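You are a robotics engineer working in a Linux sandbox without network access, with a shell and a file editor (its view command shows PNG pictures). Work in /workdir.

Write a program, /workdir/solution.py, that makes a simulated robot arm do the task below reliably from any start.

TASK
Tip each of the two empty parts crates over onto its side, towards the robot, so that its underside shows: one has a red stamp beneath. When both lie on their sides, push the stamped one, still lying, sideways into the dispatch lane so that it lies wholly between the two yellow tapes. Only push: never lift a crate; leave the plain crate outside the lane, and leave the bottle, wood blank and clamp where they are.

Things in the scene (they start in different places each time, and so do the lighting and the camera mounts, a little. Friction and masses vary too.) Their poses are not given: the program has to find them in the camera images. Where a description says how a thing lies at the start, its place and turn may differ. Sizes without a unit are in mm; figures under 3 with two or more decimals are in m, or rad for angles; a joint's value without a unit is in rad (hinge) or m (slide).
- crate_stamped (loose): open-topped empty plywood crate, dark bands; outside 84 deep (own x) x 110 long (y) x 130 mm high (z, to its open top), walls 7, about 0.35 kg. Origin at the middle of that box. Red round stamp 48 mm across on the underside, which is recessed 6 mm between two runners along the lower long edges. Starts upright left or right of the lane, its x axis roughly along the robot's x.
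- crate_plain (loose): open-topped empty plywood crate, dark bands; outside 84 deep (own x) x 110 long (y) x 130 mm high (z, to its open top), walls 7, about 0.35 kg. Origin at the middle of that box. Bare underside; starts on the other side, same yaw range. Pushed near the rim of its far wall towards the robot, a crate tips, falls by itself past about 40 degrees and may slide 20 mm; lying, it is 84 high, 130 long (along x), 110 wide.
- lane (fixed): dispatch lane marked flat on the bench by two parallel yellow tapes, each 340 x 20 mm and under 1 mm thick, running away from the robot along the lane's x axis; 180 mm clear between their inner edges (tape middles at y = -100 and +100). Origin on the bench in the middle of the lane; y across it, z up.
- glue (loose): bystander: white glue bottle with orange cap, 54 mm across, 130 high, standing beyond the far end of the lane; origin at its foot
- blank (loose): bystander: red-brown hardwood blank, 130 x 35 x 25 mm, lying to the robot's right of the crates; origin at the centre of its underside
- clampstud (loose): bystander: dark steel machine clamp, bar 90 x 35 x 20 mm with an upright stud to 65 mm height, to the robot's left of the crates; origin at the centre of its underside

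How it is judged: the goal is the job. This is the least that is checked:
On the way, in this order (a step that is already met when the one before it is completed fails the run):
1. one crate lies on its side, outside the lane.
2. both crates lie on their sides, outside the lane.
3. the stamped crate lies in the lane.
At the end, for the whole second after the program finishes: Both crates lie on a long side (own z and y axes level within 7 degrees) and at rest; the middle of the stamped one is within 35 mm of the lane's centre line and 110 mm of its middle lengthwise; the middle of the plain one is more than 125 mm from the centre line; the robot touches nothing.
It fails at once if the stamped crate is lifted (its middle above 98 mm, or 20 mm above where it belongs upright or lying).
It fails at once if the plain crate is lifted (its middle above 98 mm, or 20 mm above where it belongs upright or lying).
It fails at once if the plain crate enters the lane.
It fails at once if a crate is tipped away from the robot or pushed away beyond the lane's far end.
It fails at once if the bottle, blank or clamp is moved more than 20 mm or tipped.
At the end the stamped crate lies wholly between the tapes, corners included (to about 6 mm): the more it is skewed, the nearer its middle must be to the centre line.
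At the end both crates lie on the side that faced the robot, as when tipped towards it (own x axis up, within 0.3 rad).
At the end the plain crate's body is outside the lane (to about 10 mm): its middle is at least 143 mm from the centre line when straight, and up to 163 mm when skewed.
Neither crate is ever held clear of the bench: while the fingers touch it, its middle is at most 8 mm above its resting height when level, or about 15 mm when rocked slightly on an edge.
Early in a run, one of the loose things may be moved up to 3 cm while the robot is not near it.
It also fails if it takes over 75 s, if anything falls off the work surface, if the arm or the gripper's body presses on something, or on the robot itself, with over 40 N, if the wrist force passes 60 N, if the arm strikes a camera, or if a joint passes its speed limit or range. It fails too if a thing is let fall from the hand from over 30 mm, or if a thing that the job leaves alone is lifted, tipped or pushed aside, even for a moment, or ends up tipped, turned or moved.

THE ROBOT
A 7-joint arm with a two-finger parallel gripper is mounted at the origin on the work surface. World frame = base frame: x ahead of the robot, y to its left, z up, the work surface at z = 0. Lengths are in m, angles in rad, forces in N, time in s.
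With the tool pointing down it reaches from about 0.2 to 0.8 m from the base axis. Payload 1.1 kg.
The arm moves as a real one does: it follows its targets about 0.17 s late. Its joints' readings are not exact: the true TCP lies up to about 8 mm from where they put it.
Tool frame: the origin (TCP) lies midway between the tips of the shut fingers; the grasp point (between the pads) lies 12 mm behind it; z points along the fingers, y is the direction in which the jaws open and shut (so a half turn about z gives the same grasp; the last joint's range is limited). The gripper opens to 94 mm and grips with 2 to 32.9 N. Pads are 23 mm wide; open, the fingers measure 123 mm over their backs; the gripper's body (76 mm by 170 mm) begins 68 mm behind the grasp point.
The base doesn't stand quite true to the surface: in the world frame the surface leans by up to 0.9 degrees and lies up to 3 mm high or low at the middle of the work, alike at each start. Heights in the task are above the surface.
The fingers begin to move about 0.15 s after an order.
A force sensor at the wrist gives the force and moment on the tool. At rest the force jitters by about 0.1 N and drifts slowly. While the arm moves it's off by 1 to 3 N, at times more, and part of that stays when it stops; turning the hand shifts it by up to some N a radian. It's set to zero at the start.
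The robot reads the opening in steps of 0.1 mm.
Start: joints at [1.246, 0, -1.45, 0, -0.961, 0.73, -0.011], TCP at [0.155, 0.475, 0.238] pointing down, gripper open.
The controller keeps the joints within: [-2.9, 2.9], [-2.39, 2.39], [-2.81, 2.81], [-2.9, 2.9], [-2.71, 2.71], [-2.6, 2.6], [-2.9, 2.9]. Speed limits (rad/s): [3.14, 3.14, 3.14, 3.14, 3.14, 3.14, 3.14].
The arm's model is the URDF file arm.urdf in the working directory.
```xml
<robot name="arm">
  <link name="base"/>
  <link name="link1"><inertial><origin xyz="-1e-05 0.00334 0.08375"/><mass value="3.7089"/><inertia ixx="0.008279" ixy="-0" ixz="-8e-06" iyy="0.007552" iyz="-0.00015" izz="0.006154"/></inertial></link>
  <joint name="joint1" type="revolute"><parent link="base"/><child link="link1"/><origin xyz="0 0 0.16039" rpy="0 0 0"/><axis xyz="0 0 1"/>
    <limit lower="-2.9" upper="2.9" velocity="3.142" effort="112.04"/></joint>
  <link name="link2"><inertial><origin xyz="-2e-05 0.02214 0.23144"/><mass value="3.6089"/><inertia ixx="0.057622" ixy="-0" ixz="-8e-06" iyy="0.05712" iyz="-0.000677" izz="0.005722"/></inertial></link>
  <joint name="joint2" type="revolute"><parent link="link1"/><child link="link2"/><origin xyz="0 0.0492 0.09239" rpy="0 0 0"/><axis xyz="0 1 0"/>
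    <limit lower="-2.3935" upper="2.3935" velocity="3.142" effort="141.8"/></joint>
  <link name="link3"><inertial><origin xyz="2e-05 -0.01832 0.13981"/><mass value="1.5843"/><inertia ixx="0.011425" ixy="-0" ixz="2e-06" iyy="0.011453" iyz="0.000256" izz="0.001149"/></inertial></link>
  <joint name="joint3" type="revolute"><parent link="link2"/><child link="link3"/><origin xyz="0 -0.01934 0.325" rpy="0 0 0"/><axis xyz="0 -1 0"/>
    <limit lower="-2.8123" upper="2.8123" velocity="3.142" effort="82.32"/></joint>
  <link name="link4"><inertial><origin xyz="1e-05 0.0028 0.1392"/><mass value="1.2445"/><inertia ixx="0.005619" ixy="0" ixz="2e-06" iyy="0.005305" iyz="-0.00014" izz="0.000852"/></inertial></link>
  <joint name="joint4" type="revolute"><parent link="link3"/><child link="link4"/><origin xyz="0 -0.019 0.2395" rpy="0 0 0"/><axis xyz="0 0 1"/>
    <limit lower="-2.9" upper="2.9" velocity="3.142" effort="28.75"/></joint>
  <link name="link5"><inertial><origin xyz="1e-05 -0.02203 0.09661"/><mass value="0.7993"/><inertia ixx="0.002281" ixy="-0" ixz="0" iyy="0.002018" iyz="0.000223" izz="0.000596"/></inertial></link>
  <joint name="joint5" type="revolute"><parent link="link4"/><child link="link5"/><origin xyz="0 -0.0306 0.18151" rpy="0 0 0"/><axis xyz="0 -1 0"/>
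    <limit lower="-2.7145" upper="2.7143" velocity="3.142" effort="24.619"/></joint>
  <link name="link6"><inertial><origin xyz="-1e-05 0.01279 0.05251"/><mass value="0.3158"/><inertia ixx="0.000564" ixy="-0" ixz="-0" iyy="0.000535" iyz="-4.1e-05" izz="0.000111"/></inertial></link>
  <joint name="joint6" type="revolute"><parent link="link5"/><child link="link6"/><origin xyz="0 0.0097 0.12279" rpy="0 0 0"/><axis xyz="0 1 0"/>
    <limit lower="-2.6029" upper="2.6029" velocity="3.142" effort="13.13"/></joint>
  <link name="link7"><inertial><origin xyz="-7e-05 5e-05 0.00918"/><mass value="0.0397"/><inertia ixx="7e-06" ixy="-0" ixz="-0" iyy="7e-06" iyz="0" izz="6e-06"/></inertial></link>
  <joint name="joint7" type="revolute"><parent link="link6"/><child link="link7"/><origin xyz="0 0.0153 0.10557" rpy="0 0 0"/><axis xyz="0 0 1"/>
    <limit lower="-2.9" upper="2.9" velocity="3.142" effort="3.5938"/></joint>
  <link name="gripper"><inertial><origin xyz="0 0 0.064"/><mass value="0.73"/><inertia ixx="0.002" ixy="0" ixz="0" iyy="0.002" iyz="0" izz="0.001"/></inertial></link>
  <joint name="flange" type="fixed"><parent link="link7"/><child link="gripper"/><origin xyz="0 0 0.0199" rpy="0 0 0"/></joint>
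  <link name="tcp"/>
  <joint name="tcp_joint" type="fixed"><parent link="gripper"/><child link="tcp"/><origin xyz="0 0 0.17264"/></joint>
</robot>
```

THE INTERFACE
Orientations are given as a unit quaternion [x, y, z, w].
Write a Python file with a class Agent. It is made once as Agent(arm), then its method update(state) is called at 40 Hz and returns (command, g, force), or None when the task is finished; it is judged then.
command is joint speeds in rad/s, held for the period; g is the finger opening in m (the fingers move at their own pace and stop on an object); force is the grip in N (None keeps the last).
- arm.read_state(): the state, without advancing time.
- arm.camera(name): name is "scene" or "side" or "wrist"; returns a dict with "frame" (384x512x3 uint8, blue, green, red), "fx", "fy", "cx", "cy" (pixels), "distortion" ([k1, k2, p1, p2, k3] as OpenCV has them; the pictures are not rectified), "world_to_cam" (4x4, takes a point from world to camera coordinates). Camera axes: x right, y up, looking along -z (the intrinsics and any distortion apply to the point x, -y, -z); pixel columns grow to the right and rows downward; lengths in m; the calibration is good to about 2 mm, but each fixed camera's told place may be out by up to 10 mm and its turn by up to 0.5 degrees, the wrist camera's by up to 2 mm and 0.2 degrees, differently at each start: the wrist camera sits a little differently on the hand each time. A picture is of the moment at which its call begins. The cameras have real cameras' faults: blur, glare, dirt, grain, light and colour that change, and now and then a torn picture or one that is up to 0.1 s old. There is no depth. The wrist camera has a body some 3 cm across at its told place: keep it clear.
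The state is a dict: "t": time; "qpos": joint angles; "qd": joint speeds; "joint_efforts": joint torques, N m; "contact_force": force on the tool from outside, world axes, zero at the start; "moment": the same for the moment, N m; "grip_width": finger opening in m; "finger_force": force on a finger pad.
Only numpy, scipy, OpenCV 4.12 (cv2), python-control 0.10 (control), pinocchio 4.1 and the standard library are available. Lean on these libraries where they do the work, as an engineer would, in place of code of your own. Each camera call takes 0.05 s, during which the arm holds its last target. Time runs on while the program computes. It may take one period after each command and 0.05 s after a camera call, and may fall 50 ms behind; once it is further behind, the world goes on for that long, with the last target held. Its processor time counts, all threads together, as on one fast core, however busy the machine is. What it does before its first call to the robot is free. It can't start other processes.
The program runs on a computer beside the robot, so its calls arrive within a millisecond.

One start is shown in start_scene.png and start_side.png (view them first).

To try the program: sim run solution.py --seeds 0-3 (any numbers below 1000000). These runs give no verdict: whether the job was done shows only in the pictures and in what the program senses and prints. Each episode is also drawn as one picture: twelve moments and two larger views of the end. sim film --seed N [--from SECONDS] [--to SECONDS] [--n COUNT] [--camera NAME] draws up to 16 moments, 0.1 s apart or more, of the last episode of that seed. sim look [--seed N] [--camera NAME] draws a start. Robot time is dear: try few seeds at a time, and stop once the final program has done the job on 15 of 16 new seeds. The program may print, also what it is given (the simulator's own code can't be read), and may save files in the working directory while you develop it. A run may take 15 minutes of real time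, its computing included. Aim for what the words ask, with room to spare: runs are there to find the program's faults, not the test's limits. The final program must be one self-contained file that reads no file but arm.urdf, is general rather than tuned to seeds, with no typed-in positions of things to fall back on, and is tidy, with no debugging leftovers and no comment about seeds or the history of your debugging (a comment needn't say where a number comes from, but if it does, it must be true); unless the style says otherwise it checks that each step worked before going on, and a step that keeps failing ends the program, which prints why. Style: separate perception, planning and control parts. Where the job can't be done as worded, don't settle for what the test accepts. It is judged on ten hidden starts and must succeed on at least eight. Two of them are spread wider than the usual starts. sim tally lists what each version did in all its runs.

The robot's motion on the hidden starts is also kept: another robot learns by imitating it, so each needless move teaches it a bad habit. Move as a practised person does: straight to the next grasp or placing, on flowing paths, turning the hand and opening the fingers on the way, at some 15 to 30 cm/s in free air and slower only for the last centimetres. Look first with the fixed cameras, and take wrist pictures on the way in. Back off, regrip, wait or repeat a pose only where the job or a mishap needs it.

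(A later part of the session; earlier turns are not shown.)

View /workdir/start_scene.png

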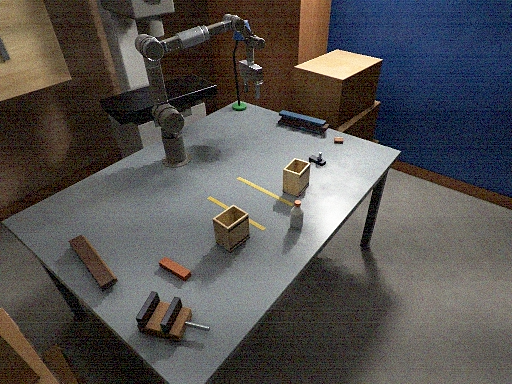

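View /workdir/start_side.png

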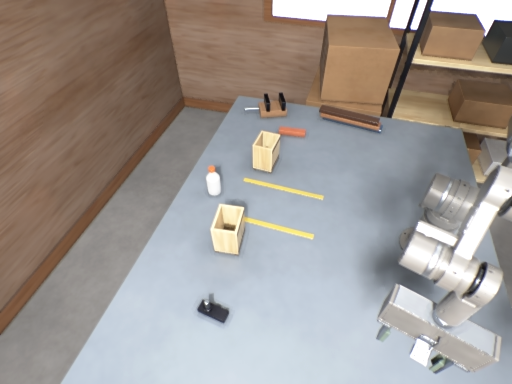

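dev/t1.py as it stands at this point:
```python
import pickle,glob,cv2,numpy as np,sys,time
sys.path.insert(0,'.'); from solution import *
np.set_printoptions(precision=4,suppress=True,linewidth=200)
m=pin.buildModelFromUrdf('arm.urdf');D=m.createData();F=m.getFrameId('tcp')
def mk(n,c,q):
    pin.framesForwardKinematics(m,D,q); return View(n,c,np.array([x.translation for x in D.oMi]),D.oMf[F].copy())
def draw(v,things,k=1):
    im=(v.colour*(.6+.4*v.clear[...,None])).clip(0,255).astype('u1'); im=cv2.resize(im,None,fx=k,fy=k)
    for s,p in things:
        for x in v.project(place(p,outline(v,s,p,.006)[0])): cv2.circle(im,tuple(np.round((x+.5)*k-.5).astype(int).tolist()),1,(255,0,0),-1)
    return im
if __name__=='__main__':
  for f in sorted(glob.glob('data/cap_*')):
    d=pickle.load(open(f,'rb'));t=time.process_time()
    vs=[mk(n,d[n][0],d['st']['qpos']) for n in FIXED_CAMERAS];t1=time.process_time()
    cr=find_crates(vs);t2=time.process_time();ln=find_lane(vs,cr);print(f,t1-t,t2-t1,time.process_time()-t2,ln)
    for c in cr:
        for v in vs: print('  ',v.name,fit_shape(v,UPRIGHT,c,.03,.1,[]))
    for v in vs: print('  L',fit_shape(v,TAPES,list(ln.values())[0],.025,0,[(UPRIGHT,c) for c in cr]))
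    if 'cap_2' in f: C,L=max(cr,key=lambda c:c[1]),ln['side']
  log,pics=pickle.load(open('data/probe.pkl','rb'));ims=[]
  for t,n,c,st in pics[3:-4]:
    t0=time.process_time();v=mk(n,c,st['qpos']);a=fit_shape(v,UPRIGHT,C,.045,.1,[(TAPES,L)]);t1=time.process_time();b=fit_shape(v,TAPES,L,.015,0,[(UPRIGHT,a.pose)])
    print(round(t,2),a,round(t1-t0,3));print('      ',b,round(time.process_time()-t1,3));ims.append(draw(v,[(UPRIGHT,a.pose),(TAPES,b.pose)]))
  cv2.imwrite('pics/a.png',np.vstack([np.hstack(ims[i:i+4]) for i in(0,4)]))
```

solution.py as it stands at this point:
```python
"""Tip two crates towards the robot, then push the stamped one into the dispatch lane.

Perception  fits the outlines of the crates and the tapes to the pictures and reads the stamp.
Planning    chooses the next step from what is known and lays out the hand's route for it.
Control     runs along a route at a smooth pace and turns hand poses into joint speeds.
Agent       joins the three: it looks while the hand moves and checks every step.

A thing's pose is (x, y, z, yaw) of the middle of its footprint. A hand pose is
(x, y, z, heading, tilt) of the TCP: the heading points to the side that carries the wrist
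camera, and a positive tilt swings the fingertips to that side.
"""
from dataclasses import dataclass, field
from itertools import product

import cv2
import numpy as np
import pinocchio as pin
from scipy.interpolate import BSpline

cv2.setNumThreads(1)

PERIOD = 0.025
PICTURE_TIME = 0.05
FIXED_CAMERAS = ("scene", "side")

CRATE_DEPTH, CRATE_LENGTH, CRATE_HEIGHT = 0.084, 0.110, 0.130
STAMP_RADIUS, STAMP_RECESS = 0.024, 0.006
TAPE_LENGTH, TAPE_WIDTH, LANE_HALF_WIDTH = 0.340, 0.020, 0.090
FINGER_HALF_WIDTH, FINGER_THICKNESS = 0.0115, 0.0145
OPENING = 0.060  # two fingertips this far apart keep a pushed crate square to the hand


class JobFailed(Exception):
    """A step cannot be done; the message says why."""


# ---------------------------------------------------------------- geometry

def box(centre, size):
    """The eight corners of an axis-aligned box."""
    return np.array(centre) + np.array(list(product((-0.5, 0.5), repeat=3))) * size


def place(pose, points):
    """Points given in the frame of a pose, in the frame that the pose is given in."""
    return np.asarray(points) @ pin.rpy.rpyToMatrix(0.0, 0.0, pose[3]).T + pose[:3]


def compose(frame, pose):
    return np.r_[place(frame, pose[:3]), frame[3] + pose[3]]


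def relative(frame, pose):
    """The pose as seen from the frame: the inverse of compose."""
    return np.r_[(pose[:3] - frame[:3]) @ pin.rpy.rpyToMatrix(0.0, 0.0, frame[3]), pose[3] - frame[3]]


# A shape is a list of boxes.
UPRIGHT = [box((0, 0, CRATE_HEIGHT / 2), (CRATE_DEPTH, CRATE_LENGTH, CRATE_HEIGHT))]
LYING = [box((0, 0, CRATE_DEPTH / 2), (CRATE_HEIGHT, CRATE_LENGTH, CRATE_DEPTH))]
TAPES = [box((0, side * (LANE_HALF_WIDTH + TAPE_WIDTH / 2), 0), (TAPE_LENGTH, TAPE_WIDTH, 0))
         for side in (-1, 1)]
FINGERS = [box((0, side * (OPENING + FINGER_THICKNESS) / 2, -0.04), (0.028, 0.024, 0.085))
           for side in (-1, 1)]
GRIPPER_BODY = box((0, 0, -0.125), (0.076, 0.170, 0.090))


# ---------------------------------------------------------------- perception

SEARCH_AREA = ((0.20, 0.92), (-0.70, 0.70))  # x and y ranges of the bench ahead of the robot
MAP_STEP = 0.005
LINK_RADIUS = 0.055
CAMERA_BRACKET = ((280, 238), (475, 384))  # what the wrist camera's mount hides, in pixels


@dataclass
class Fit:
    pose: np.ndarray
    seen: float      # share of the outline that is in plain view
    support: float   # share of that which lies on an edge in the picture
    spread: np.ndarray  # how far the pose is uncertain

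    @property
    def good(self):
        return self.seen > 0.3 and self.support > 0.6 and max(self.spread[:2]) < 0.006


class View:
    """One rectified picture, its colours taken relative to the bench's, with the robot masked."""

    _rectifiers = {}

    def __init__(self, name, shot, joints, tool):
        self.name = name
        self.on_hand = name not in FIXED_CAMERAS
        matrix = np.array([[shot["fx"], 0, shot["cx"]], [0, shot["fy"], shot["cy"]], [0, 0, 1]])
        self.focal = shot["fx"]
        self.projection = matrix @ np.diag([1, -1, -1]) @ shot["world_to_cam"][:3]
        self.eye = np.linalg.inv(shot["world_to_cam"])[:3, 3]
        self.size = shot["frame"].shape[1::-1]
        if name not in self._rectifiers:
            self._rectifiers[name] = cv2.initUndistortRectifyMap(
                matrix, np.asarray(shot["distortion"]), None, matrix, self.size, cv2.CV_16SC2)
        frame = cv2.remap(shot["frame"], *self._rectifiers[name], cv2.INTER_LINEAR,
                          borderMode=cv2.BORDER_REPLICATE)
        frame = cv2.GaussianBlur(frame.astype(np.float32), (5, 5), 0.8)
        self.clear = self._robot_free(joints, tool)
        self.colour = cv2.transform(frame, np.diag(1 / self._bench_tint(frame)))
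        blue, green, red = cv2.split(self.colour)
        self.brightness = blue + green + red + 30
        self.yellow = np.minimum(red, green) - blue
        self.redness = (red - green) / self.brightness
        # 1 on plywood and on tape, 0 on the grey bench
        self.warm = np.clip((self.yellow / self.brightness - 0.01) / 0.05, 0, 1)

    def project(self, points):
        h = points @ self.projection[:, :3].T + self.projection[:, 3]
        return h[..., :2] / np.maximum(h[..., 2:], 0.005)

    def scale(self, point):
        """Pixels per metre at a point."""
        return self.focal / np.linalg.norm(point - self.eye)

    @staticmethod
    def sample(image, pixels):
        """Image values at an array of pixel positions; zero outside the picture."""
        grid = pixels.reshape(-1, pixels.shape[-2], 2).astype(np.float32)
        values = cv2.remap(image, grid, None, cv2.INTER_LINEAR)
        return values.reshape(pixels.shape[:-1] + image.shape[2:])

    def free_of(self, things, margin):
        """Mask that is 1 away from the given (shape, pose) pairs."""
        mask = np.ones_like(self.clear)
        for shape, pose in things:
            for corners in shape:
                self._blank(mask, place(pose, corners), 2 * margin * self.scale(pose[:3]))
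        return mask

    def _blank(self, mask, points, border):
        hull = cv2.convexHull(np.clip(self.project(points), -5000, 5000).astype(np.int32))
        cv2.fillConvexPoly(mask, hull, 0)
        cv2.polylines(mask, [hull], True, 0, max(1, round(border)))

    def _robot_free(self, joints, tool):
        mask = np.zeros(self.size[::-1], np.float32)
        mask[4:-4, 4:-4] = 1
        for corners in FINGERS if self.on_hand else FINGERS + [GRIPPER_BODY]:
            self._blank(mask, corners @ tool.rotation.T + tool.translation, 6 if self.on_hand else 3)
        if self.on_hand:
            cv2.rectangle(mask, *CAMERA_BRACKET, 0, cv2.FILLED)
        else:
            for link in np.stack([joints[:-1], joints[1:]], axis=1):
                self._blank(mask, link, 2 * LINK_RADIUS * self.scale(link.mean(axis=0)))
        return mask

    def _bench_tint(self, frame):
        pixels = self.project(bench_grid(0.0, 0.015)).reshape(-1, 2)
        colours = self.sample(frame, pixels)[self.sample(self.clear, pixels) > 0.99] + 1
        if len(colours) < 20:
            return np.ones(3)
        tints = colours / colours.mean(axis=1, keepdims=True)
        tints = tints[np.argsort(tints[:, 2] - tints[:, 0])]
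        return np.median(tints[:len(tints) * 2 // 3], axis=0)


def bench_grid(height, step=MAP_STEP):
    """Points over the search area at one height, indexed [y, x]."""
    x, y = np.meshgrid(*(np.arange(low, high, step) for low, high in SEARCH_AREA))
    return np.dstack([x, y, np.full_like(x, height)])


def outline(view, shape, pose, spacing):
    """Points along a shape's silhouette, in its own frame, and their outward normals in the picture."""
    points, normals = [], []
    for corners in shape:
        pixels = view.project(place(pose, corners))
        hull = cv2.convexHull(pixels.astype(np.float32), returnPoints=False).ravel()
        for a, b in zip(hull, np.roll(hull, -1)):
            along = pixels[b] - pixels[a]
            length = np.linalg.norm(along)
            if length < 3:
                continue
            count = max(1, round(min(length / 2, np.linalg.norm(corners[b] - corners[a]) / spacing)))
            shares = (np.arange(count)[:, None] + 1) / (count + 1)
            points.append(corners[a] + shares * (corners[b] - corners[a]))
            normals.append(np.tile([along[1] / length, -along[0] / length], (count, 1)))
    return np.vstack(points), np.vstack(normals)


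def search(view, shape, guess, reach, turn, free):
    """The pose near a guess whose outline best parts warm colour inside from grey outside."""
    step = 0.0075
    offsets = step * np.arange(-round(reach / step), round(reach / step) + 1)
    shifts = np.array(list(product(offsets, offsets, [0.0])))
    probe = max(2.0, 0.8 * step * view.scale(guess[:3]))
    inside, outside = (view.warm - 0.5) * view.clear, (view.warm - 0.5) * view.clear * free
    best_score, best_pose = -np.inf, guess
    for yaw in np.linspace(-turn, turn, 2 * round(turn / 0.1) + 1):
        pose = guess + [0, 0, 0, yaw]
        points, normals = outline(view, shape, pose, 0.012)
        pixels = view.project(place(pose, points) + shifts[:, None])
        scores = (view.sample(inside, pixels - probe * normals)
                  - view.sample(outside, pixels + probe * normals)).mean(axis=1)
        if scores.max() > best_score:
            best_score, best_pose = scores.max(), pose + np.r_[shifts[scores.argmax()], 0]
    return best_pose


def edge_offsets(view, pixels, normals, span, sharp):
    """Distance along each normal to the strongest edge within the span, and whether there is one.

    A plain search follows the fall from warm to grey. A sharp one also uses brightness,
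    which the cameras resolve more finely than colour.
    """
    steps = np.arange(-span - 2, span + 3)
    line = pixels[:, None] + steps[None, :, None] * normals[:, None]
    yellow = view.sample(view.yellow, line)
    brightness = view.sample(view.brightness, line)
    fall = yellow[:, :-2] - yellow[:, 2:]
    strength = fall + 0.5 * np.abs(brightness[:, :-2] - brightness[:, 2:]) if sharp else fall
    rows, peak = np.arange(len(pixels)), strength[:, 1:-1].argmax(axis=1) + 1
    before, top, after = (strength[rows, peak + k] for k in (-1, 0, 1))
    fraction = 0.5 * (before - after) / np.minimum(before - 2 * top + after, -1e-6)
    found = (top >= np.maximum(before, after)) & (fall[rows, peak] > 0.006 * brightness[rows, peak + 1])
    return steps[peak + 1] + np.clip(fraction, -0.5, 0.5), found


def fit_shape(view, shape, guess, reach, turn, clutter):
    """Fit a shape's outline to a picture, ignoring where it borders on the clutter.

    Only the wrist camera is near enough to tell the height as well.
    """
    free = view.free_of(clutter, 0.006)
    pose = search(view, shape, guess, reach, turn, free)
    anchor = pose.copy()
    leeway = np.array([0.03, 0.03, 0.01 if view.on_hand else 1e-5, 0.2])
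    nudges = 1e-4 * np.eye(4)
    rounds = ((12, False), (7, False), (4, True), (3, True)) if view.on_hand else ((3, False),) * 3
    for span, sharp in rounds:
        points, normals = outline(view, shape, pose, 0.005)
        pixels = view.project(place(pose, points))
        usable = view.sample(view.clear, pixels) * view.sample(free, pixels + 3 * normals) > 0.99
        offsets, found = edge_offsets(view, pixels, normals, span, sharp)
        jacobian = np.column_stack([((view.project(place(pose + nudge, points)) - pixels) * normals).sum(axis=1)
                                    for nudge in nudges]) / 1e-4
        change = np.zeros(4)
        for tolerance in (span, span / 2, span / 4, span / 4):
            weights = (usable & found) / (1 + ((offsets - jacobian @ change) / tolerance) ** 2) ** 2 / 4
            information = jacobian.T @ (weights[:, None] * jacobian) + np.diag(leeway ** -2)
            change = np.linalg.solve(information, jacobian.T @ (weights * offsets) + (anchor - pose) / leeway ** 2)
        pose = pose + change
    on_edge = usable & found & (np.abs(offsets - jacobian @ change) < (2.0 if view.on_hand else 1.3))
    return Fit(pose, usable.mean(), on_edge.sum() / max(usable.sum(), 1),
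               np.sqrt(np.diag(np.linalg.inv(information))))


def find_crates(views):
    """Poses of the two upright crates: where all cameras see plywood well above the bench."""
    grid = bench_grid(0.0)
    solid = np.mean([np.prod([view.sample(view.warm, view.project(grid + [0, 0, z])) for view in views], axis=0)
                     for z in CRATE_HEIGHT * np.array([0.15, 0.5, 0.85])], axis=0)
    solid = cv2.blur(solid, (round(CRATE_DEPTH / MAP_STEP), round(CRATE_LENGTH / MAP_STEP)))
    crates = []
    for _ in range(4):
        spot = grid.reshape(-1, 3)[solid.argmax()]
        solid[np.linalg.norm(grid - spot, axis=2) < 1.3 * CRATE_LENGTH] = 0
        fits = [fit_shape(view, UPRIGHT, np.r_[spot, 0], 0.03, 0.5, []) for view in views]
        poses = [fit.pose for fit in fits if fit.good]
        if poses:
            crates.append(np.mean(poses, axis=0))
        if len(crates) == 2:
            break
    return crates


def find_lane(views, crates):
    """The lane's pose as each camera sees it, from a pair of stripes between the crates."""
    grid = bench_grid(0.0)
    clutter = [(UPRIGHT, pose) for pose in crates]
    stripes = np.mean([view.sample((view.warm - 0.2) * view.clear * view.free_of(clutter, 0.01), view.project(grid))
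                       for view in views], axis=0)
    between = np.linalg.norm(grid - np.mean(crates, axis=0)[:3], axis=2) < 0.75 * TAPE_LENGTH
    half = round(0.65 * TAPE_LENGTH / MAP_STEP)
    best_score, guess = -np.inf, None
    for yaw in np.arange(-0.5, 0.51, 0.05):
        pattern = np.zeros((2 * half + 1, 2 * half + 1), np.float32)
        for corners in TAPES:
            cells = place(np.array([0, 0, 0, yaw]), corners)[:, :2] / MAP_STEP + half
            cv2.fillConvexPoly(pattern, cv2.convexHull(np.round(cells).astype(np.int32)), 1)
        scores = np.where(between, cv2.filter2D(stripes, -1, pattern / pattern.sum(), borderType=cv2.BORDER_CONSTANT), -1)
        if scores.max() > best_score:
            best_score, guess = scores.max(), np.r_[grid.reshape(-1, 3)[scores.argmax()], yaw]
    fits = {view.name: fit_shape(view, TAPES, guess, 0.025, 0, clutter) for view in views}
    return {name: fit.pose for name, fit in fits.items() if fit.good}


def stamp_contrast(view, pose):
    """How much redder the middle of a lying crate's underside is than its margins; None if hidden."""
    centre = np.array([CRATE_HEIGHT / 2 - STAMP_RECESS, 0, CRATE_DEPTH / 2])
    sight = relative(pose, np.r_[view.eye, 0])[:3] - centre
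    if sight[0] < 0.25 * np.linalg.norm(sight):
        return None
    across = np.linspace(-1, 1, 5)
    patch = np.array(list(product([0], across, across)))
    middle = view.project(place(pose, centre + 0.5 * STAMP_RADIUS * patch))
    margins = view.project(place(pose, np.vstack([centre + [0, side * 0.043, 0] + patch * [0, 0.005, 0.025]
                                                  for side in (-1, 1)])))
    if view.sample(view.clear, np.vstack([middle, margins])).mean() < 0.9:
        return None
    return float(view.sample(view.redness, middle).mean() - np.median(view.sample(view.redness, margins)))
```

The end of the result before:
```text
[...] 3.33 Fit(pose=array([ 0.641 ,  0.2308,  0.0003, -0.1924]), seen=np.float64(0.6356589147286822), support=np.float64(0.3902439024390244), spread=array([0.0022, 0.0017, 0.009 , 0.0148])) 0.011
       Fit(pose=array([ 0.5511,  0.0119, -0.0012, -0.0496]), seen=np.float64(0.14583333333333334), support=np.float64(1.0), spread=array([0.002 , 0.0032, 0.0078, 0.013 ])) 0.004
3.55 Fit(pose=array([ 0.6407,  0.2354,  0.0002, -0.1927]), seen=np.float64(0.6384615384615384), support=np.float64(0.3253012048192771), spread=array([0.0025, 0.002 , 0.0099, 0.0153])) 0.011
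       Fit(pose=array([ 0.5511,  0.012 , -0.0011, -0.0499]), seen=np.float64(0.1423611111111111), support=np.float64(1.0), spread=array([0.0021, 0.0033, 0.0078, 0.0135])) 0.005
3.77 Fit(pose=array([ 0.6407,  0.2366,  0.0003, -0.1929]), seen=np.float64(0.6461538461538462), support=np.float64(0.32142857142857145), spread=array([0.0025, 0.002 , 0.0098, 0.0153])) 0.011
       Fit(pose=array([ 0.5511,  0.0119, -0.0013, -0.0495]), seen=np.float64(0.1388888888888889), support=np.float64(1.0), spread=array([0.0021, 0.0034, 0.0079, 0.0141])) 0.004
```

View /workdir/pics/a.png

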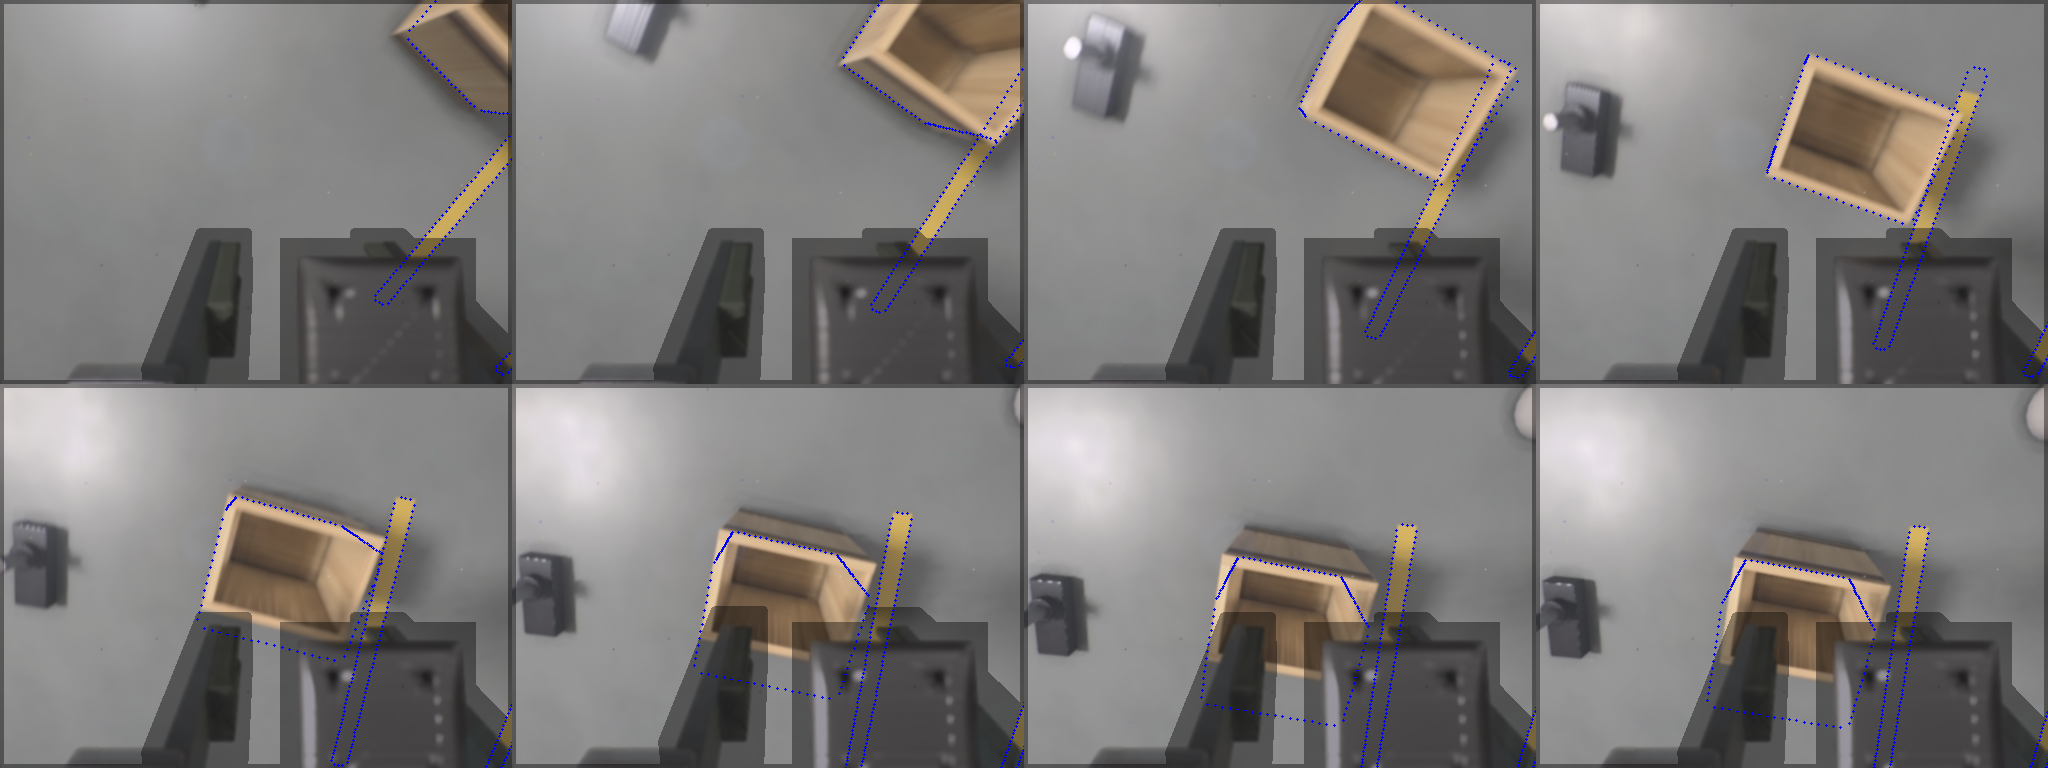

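```bash
cd /workdir; python3 - <<'E'
s=open('solution.py').read()
def rep(a,b):
    global s
    assert s.count(a)==1,a
    s=s.replace(a,b)
rep('''# A shape is a list of boxes.
UPRIGHT = [box((0, 0, CRATE_HEIGHT / 2), (CRATE_DEPTH, CRATE_LENGTH, CRATE_HEIGHT))]
LYING = [box((0, 0, CRATE_DEPTH / 2), (CRATE_HEIGHT, CRATE_LENGTH, CRATE_DEPTH))]
TAPES = [box((0, side * (LANE_HALF_WIDTH + TAPE_WIDTH / 2), 0), (TAPE_LENGTH, TAPE_WIDTH, 0))
         for side in (-1, 1)]
''','''@dataclass
class Shape:
    body: list        # boxes that make up its silhouette
    top: list         # flat boxes: the faces that look upwards
    holes: list = ()  # flat boxes: openings in those faces


def crate_shape(along, height, holes=()):
    return Shape([box((0, 0, height / 2), (along, CRATE_LENGTH, height))],
                 [box((0, 0, height), (along, CRATE_LENGTH, 0))], holes)


MOUTH = box((0, 0, CRATE_HEIGHT), (CRATE_DEPTH - 2 * CRATE_WALL, CRATE_LENGTH - 2 * CRATE_WALL, 0))
UPRIGHT = crate_shape(CRATE_DEPTH, CRATE_HEIGHT, [MOUTH])
LYING = crate_shape(CRATE_HEIGHT, CRATE_DEPTH)
STRIPES = [box((0, side * (LANE_HALF_WIDTH + TAPE_WIDTH / 2), 0), (TAPE_LENGTH, TAPE_WIDTH, 0))
           for side in (-1, 1)]
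TAPES = Shape(STRIPES, STRIPES)
''')
rep("CRATE_DEPTH, CRATE_LENGTH, CRATE_HEIGHT = 0.084, 0.110, 0.130","CRATE_DEPTH, CRATE_LENGTH, CRATE_HEIGHT, CRATE_WALL = 0.084, 0.110, 0.130, 0.007")
rep('''            for corners in shape:
                self._blank''','''            for corners in shape.body:
                self._blank''')
rep('''def outline(view, shape, pose, spacing):
    """Points along a shape's silhouette, in its own frame, and their outward normals in the picture."""
    points, normals = [], []
    for corners in shape:
''','''def outline(view, pose, spacing, solids, holes=()):
    """Points along the boxes' silhouettes, in their own frame, and their normals in the picture.

    The normals point away from the material.
    """
    points, normals = [], []
    for corners, outward in [(solid, 1) for solid in solids] + [(hole, -1) for hole in holes]:
''')
rep("np.tile([along[1] / length, -along[0] / length], (count, 1))","np.tile(outward * np.array([along[1], -along[0]]) / length, (count, 1))")
rep('''    inside, outside = (view.warm - 0.5) * view.clear, (view.warm - 0.5) * view.clear * free
''','''    warm, solids = view.warm, shape.body
    if view.on_hand:  # from above, the lit top also stands out from the shaded walls
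        level = max(np.percentile(view.yellow[::4, ::4], 98), 10)
        warm, solids = (warm + np.clip(view.yellow / level, 0, 1)) / 2, shape.body + shape.top
    inside, outside = (warm - 0.4) * view.clear, (warm - 0.4) * view.clear * free
''')
rep("outline(view, shape, pose, 0.012)","outline(view, pose, 0.012, solids)")
rep('''    rounds = ((12, False), (7, False), (4, True), (3, True)) if view.on_hand else ((3, False),) * 3
    for span, sharp in rounds:
        points, normals = outline(view, shape, pose, 0.005)
''','''    if view.on_hand:
        parts, rounds = (shape.top, shape.holes), ((10, False), (6, False), (4, True), (3, True))
    else:
        parts, rounds = (shape.body,), ((3, False),) * 3
    for span, sharp in rounds:
        points, normals = outline(view, pose, 0.005, *parts)
''')
rep("for corners in TAPES:","for corners in STRIPES:")
rep("self.seen > 0.3 and self.support > 0.6 and max(self.spread[:2]) < 0.006","self.seen > 0.35 and self.support > 0.55 and max(self.spread[:2]) < 0.01")
open('solution.py','w').write(s)
s=open('dev/t1.py').read()
rep("outline(v,s,p,.006)","outline(v,p,.006,*((s.top,s.holes) if v.on_hand else (s.body,)))")
open('dev/t1.py','w').write(s)
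E
OMP_NUM_THREADS=1 python3 dev/t1.py | tail -18 | sed 's/np.float64//g;s/array//g'
```

View /workdir/pics/a.png

```text
1.98 Fit(pose=([ 0.6704,  0.2224, -0.0003, -0.1829]), seen=(0.09027777777777778), support=(0.38461538461538464), spread=([0.0077, 0.0295, 0.0099, 0.0673])) 0.023
       Fit(pose=([ 0.5509,  0.0121,  0.0012, -0.0539]), seen=(0.16319444444444445), support=(1.0), spread=([0.03  , 0.0058, 0.0079, 0.0105])) 0.007
2.2 Fit(pose=([ 0.6339,  0.2307, -0.0065, -0.1847]), seen=(0.7291666666666666), support=(0.20952380952380953), spread=([0.0014, 0.0015, 0.0023, 0.0344])) 0.023
       Fit(pose=([ 0.5658,  0.0108, -0.0001, -0.0521]), seen=(0.08333333333333333), support=(1.0), spread=([0.03  , 0.0058, 0.0087, 0.0269])) 0.005
2.42 Fit(pose=([ 0.6716,  0.2249,  0.0004, -0.1861]), seen=(0.75), support=(0.4444444444444444), spread=([0.0003, 0.0004, 0.0012, 0.0082])) 0.013
       Fit(pose=([ 0.5583,  0.0113, -0.0005, -0.0541]), seen=(0.09375), support=(1.0), spread=([0.03  , 0.0051, 0.0088, 0.0197])) 0.005
2.65 Fit(pose=([ 0.673 ,  0.2247, -0.0049, -0.1881]), seen=(0.75), support=(0.8333333333333334), spread=([0.0002, 0.0003, 0.0012, 0.0069])) 0.016
       Fit(pose=([ 0.5501,  0.0123,  0.0001, -0.0519]), seen=(0.12152777777777778), support=(1.0), spread=([0.0014, 0.005 , 0.0093, 0.0092])) 0.008
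2.88 Fit(pose=([ 0.673 ,  0.2252, -0.0078, -0.1896]), seen=(0.6875), support=(0.6666666666666666), spread=([0.0004, 0.0003, 0.0021, 0.0083])) 0.018
       Fit(pose=([ 0.5508,  0.0122, -0.0001, -0.0502]), seen=(0.1284722222222222), support=(1.0), spread=([0.0014, 0.0039, 0.0083, 0.0098])) 0.006
3.1 Fit(pose=([ 0.6732,  0.2254, -0.0071, -0.1903]), seen=(0.5694444444444444), support=(0.8292682926829268), spread=([0.0006, 0.0004, 0.0021, 0.0085])) 0.014
       Fit(pose=([ 0.551 ,  0.012 , -0.0008, -0.0498]), seen=(0.13541666666666666), support=(1.0), spread=([0.0017, 0.0035, 0.0079, 0.0122])) 0.007
3.33 Fit(pose=([ 0.6728,  0.2258, -0.0081, -0.191 ]), seen=(0.5138888888888888), support=(0.8648648648648649), spread=([0.0007, 0.0005, 0.002 , 0.0093])) 0.015
       Fit(pose=([ 0.5733,  0.0108, -0.0013, -0.0498]), seen=(0.1736111111111111), support=(0.78), spread=([0.03  , 0.0035, 0.0078, 0.0129])) 0.007
3.55 Fit(pose=([ 0.6727,  0.2258, -0.0082, -0.1906]), seen=(0.4930555555555556), support=(0.8732394366197183), spread=([0.0007, 0.0005, 0.002 , 0.0094])) 0.016
       Fit(pose=([ 0.5511,  0.012 , -0.0011, -0.0499]), seen=(0.1423611111111111), support=(1.0), spread=([0.0021, 0.0033, 0.0078, 0.0135])) 0.008
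3.77 Fit(pose=([ 0.6727,  0.2258, -0.0082, -0.1906]), seen=(0.4930555555555556), support=(0.8732394366197183), spread=([0.0007, 0.0005, 0.002 , 0.0095])) 0.015
       Fit(pose=([ 0.5511,  0.012 , -0.0012, -0.0496]), seen=(0.1388888888888889), support=(1.0), spread=([0.0021, 0.0034, 0.0079, 0.0141])) 0.007
```

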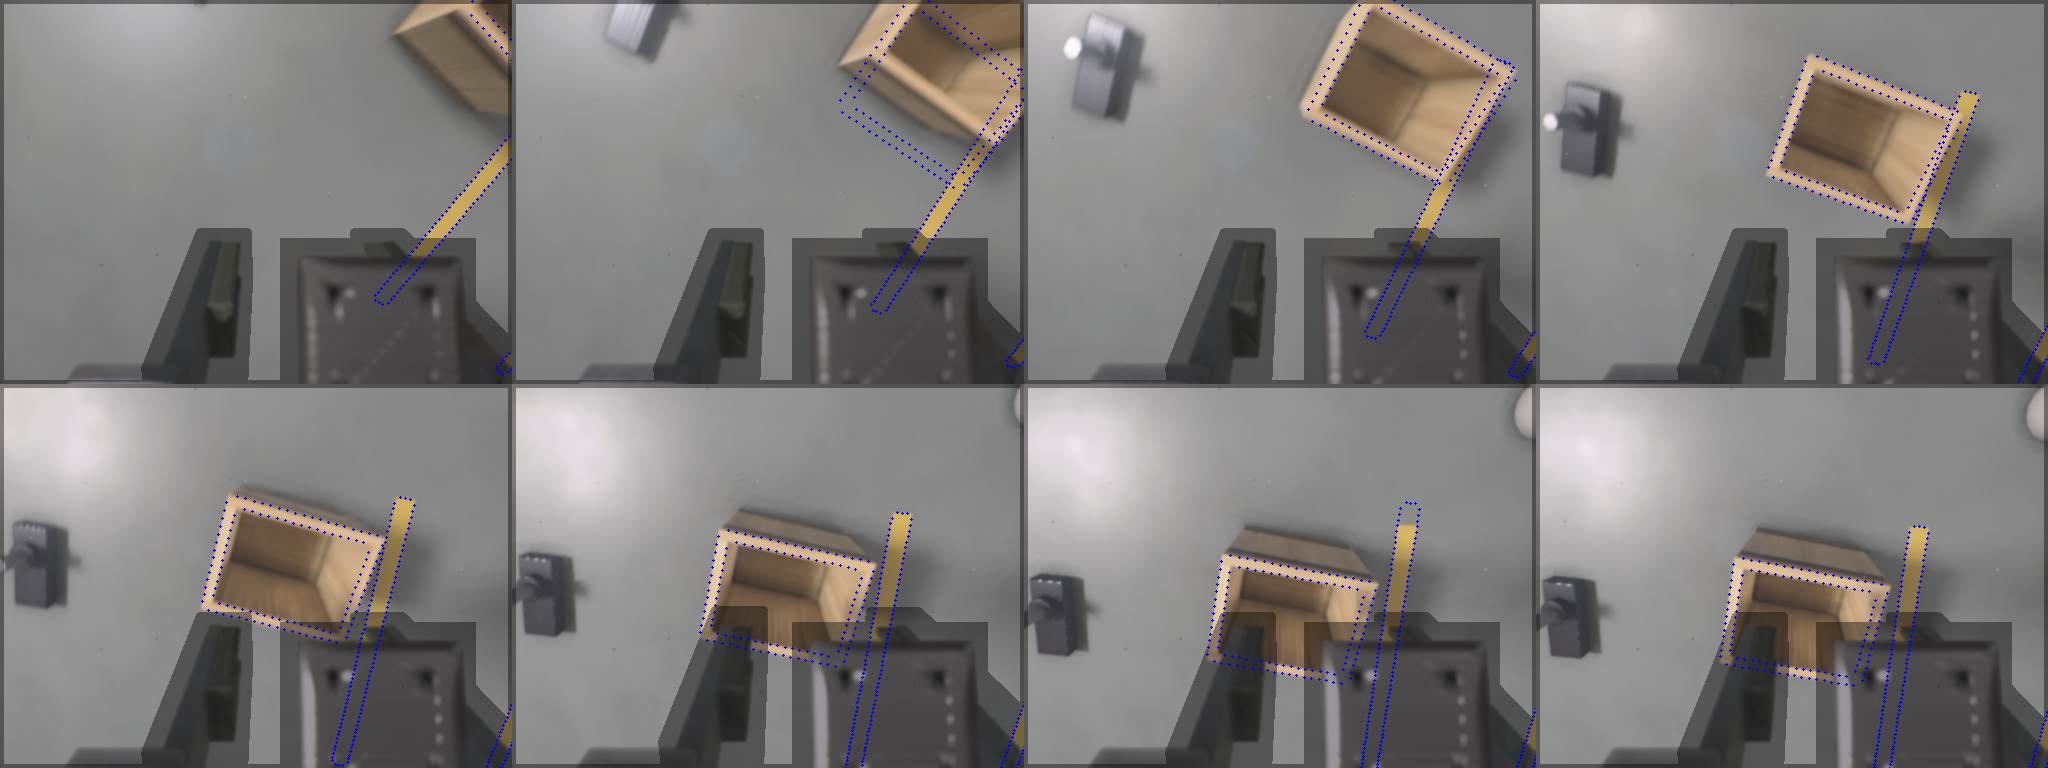

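```bash
cd /workdir; cat > dev/t2.py <<'E'
import sys; sys.path.insert(0,'dev'); from t1 import *
log,pics=pickle.load(open('data/probe.pkl','rb'));ims=[]
C=np.array([.673,.225,0,-.19]);L=np.array([.551,.012,0,-.05])
for i,(x0,y0) in ((5,(260,0)),(6,(220,40)),(7,(180,90)),(10,(170,120))):
    t,n,c,st=pics[i];v=mk(n,c,st['qpos']);a=fit_shape(v,UPRIGHT,C,.045,.1,[(TAPES,L)]);print(a)
    ims.append(draw(v,[(UPRIGHT,a.pose)],3)[y0*3:y0*3+570,x0*3:x0*3+720])
cv2.imwrite('pics/a.png',np.vstack([np.hstack(ims[:2]),np.hstack(ims[2:])]))
E
python3 dev/t2.py
```

View /workdir/pics/a.png

```text
Fit(pose=array([ 0.6716,  0.2249,  0.0002, -0.1871]), seen=np.float64(0.7430555555555556), support=np.float64(0.5046728971962616), spread=array([0.0002, 0.0004, 0.0011, 0.0071]))
Fit(pose=array([ 0.673 ,  0.2248, -0.0049, -0.1887]), seen=np.float64(0.8402777777777778), support=np.float64(0.7603305785123967), spread=array([0.0002, 0.0003, 0.0012, 0.0066]))
Fit(pose=array([ 0.673 ,  0.2252, -0.0079, -0.1893]), seen=np.float64(0.7083333333333334), support=np.float64(0.6764705882352942), spread=array([0.0003, 0.0003, 0.0016, 0.0079]))
Fit(pose=array([ 0.6728,  0.2257, -0.0078, -0.1909]), seen=np.float64(0.5277777777777778), support=np.float64(0.881578947368421), spread=array([0.0005, 0.0004, 0.0014, 0.0093]))
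```

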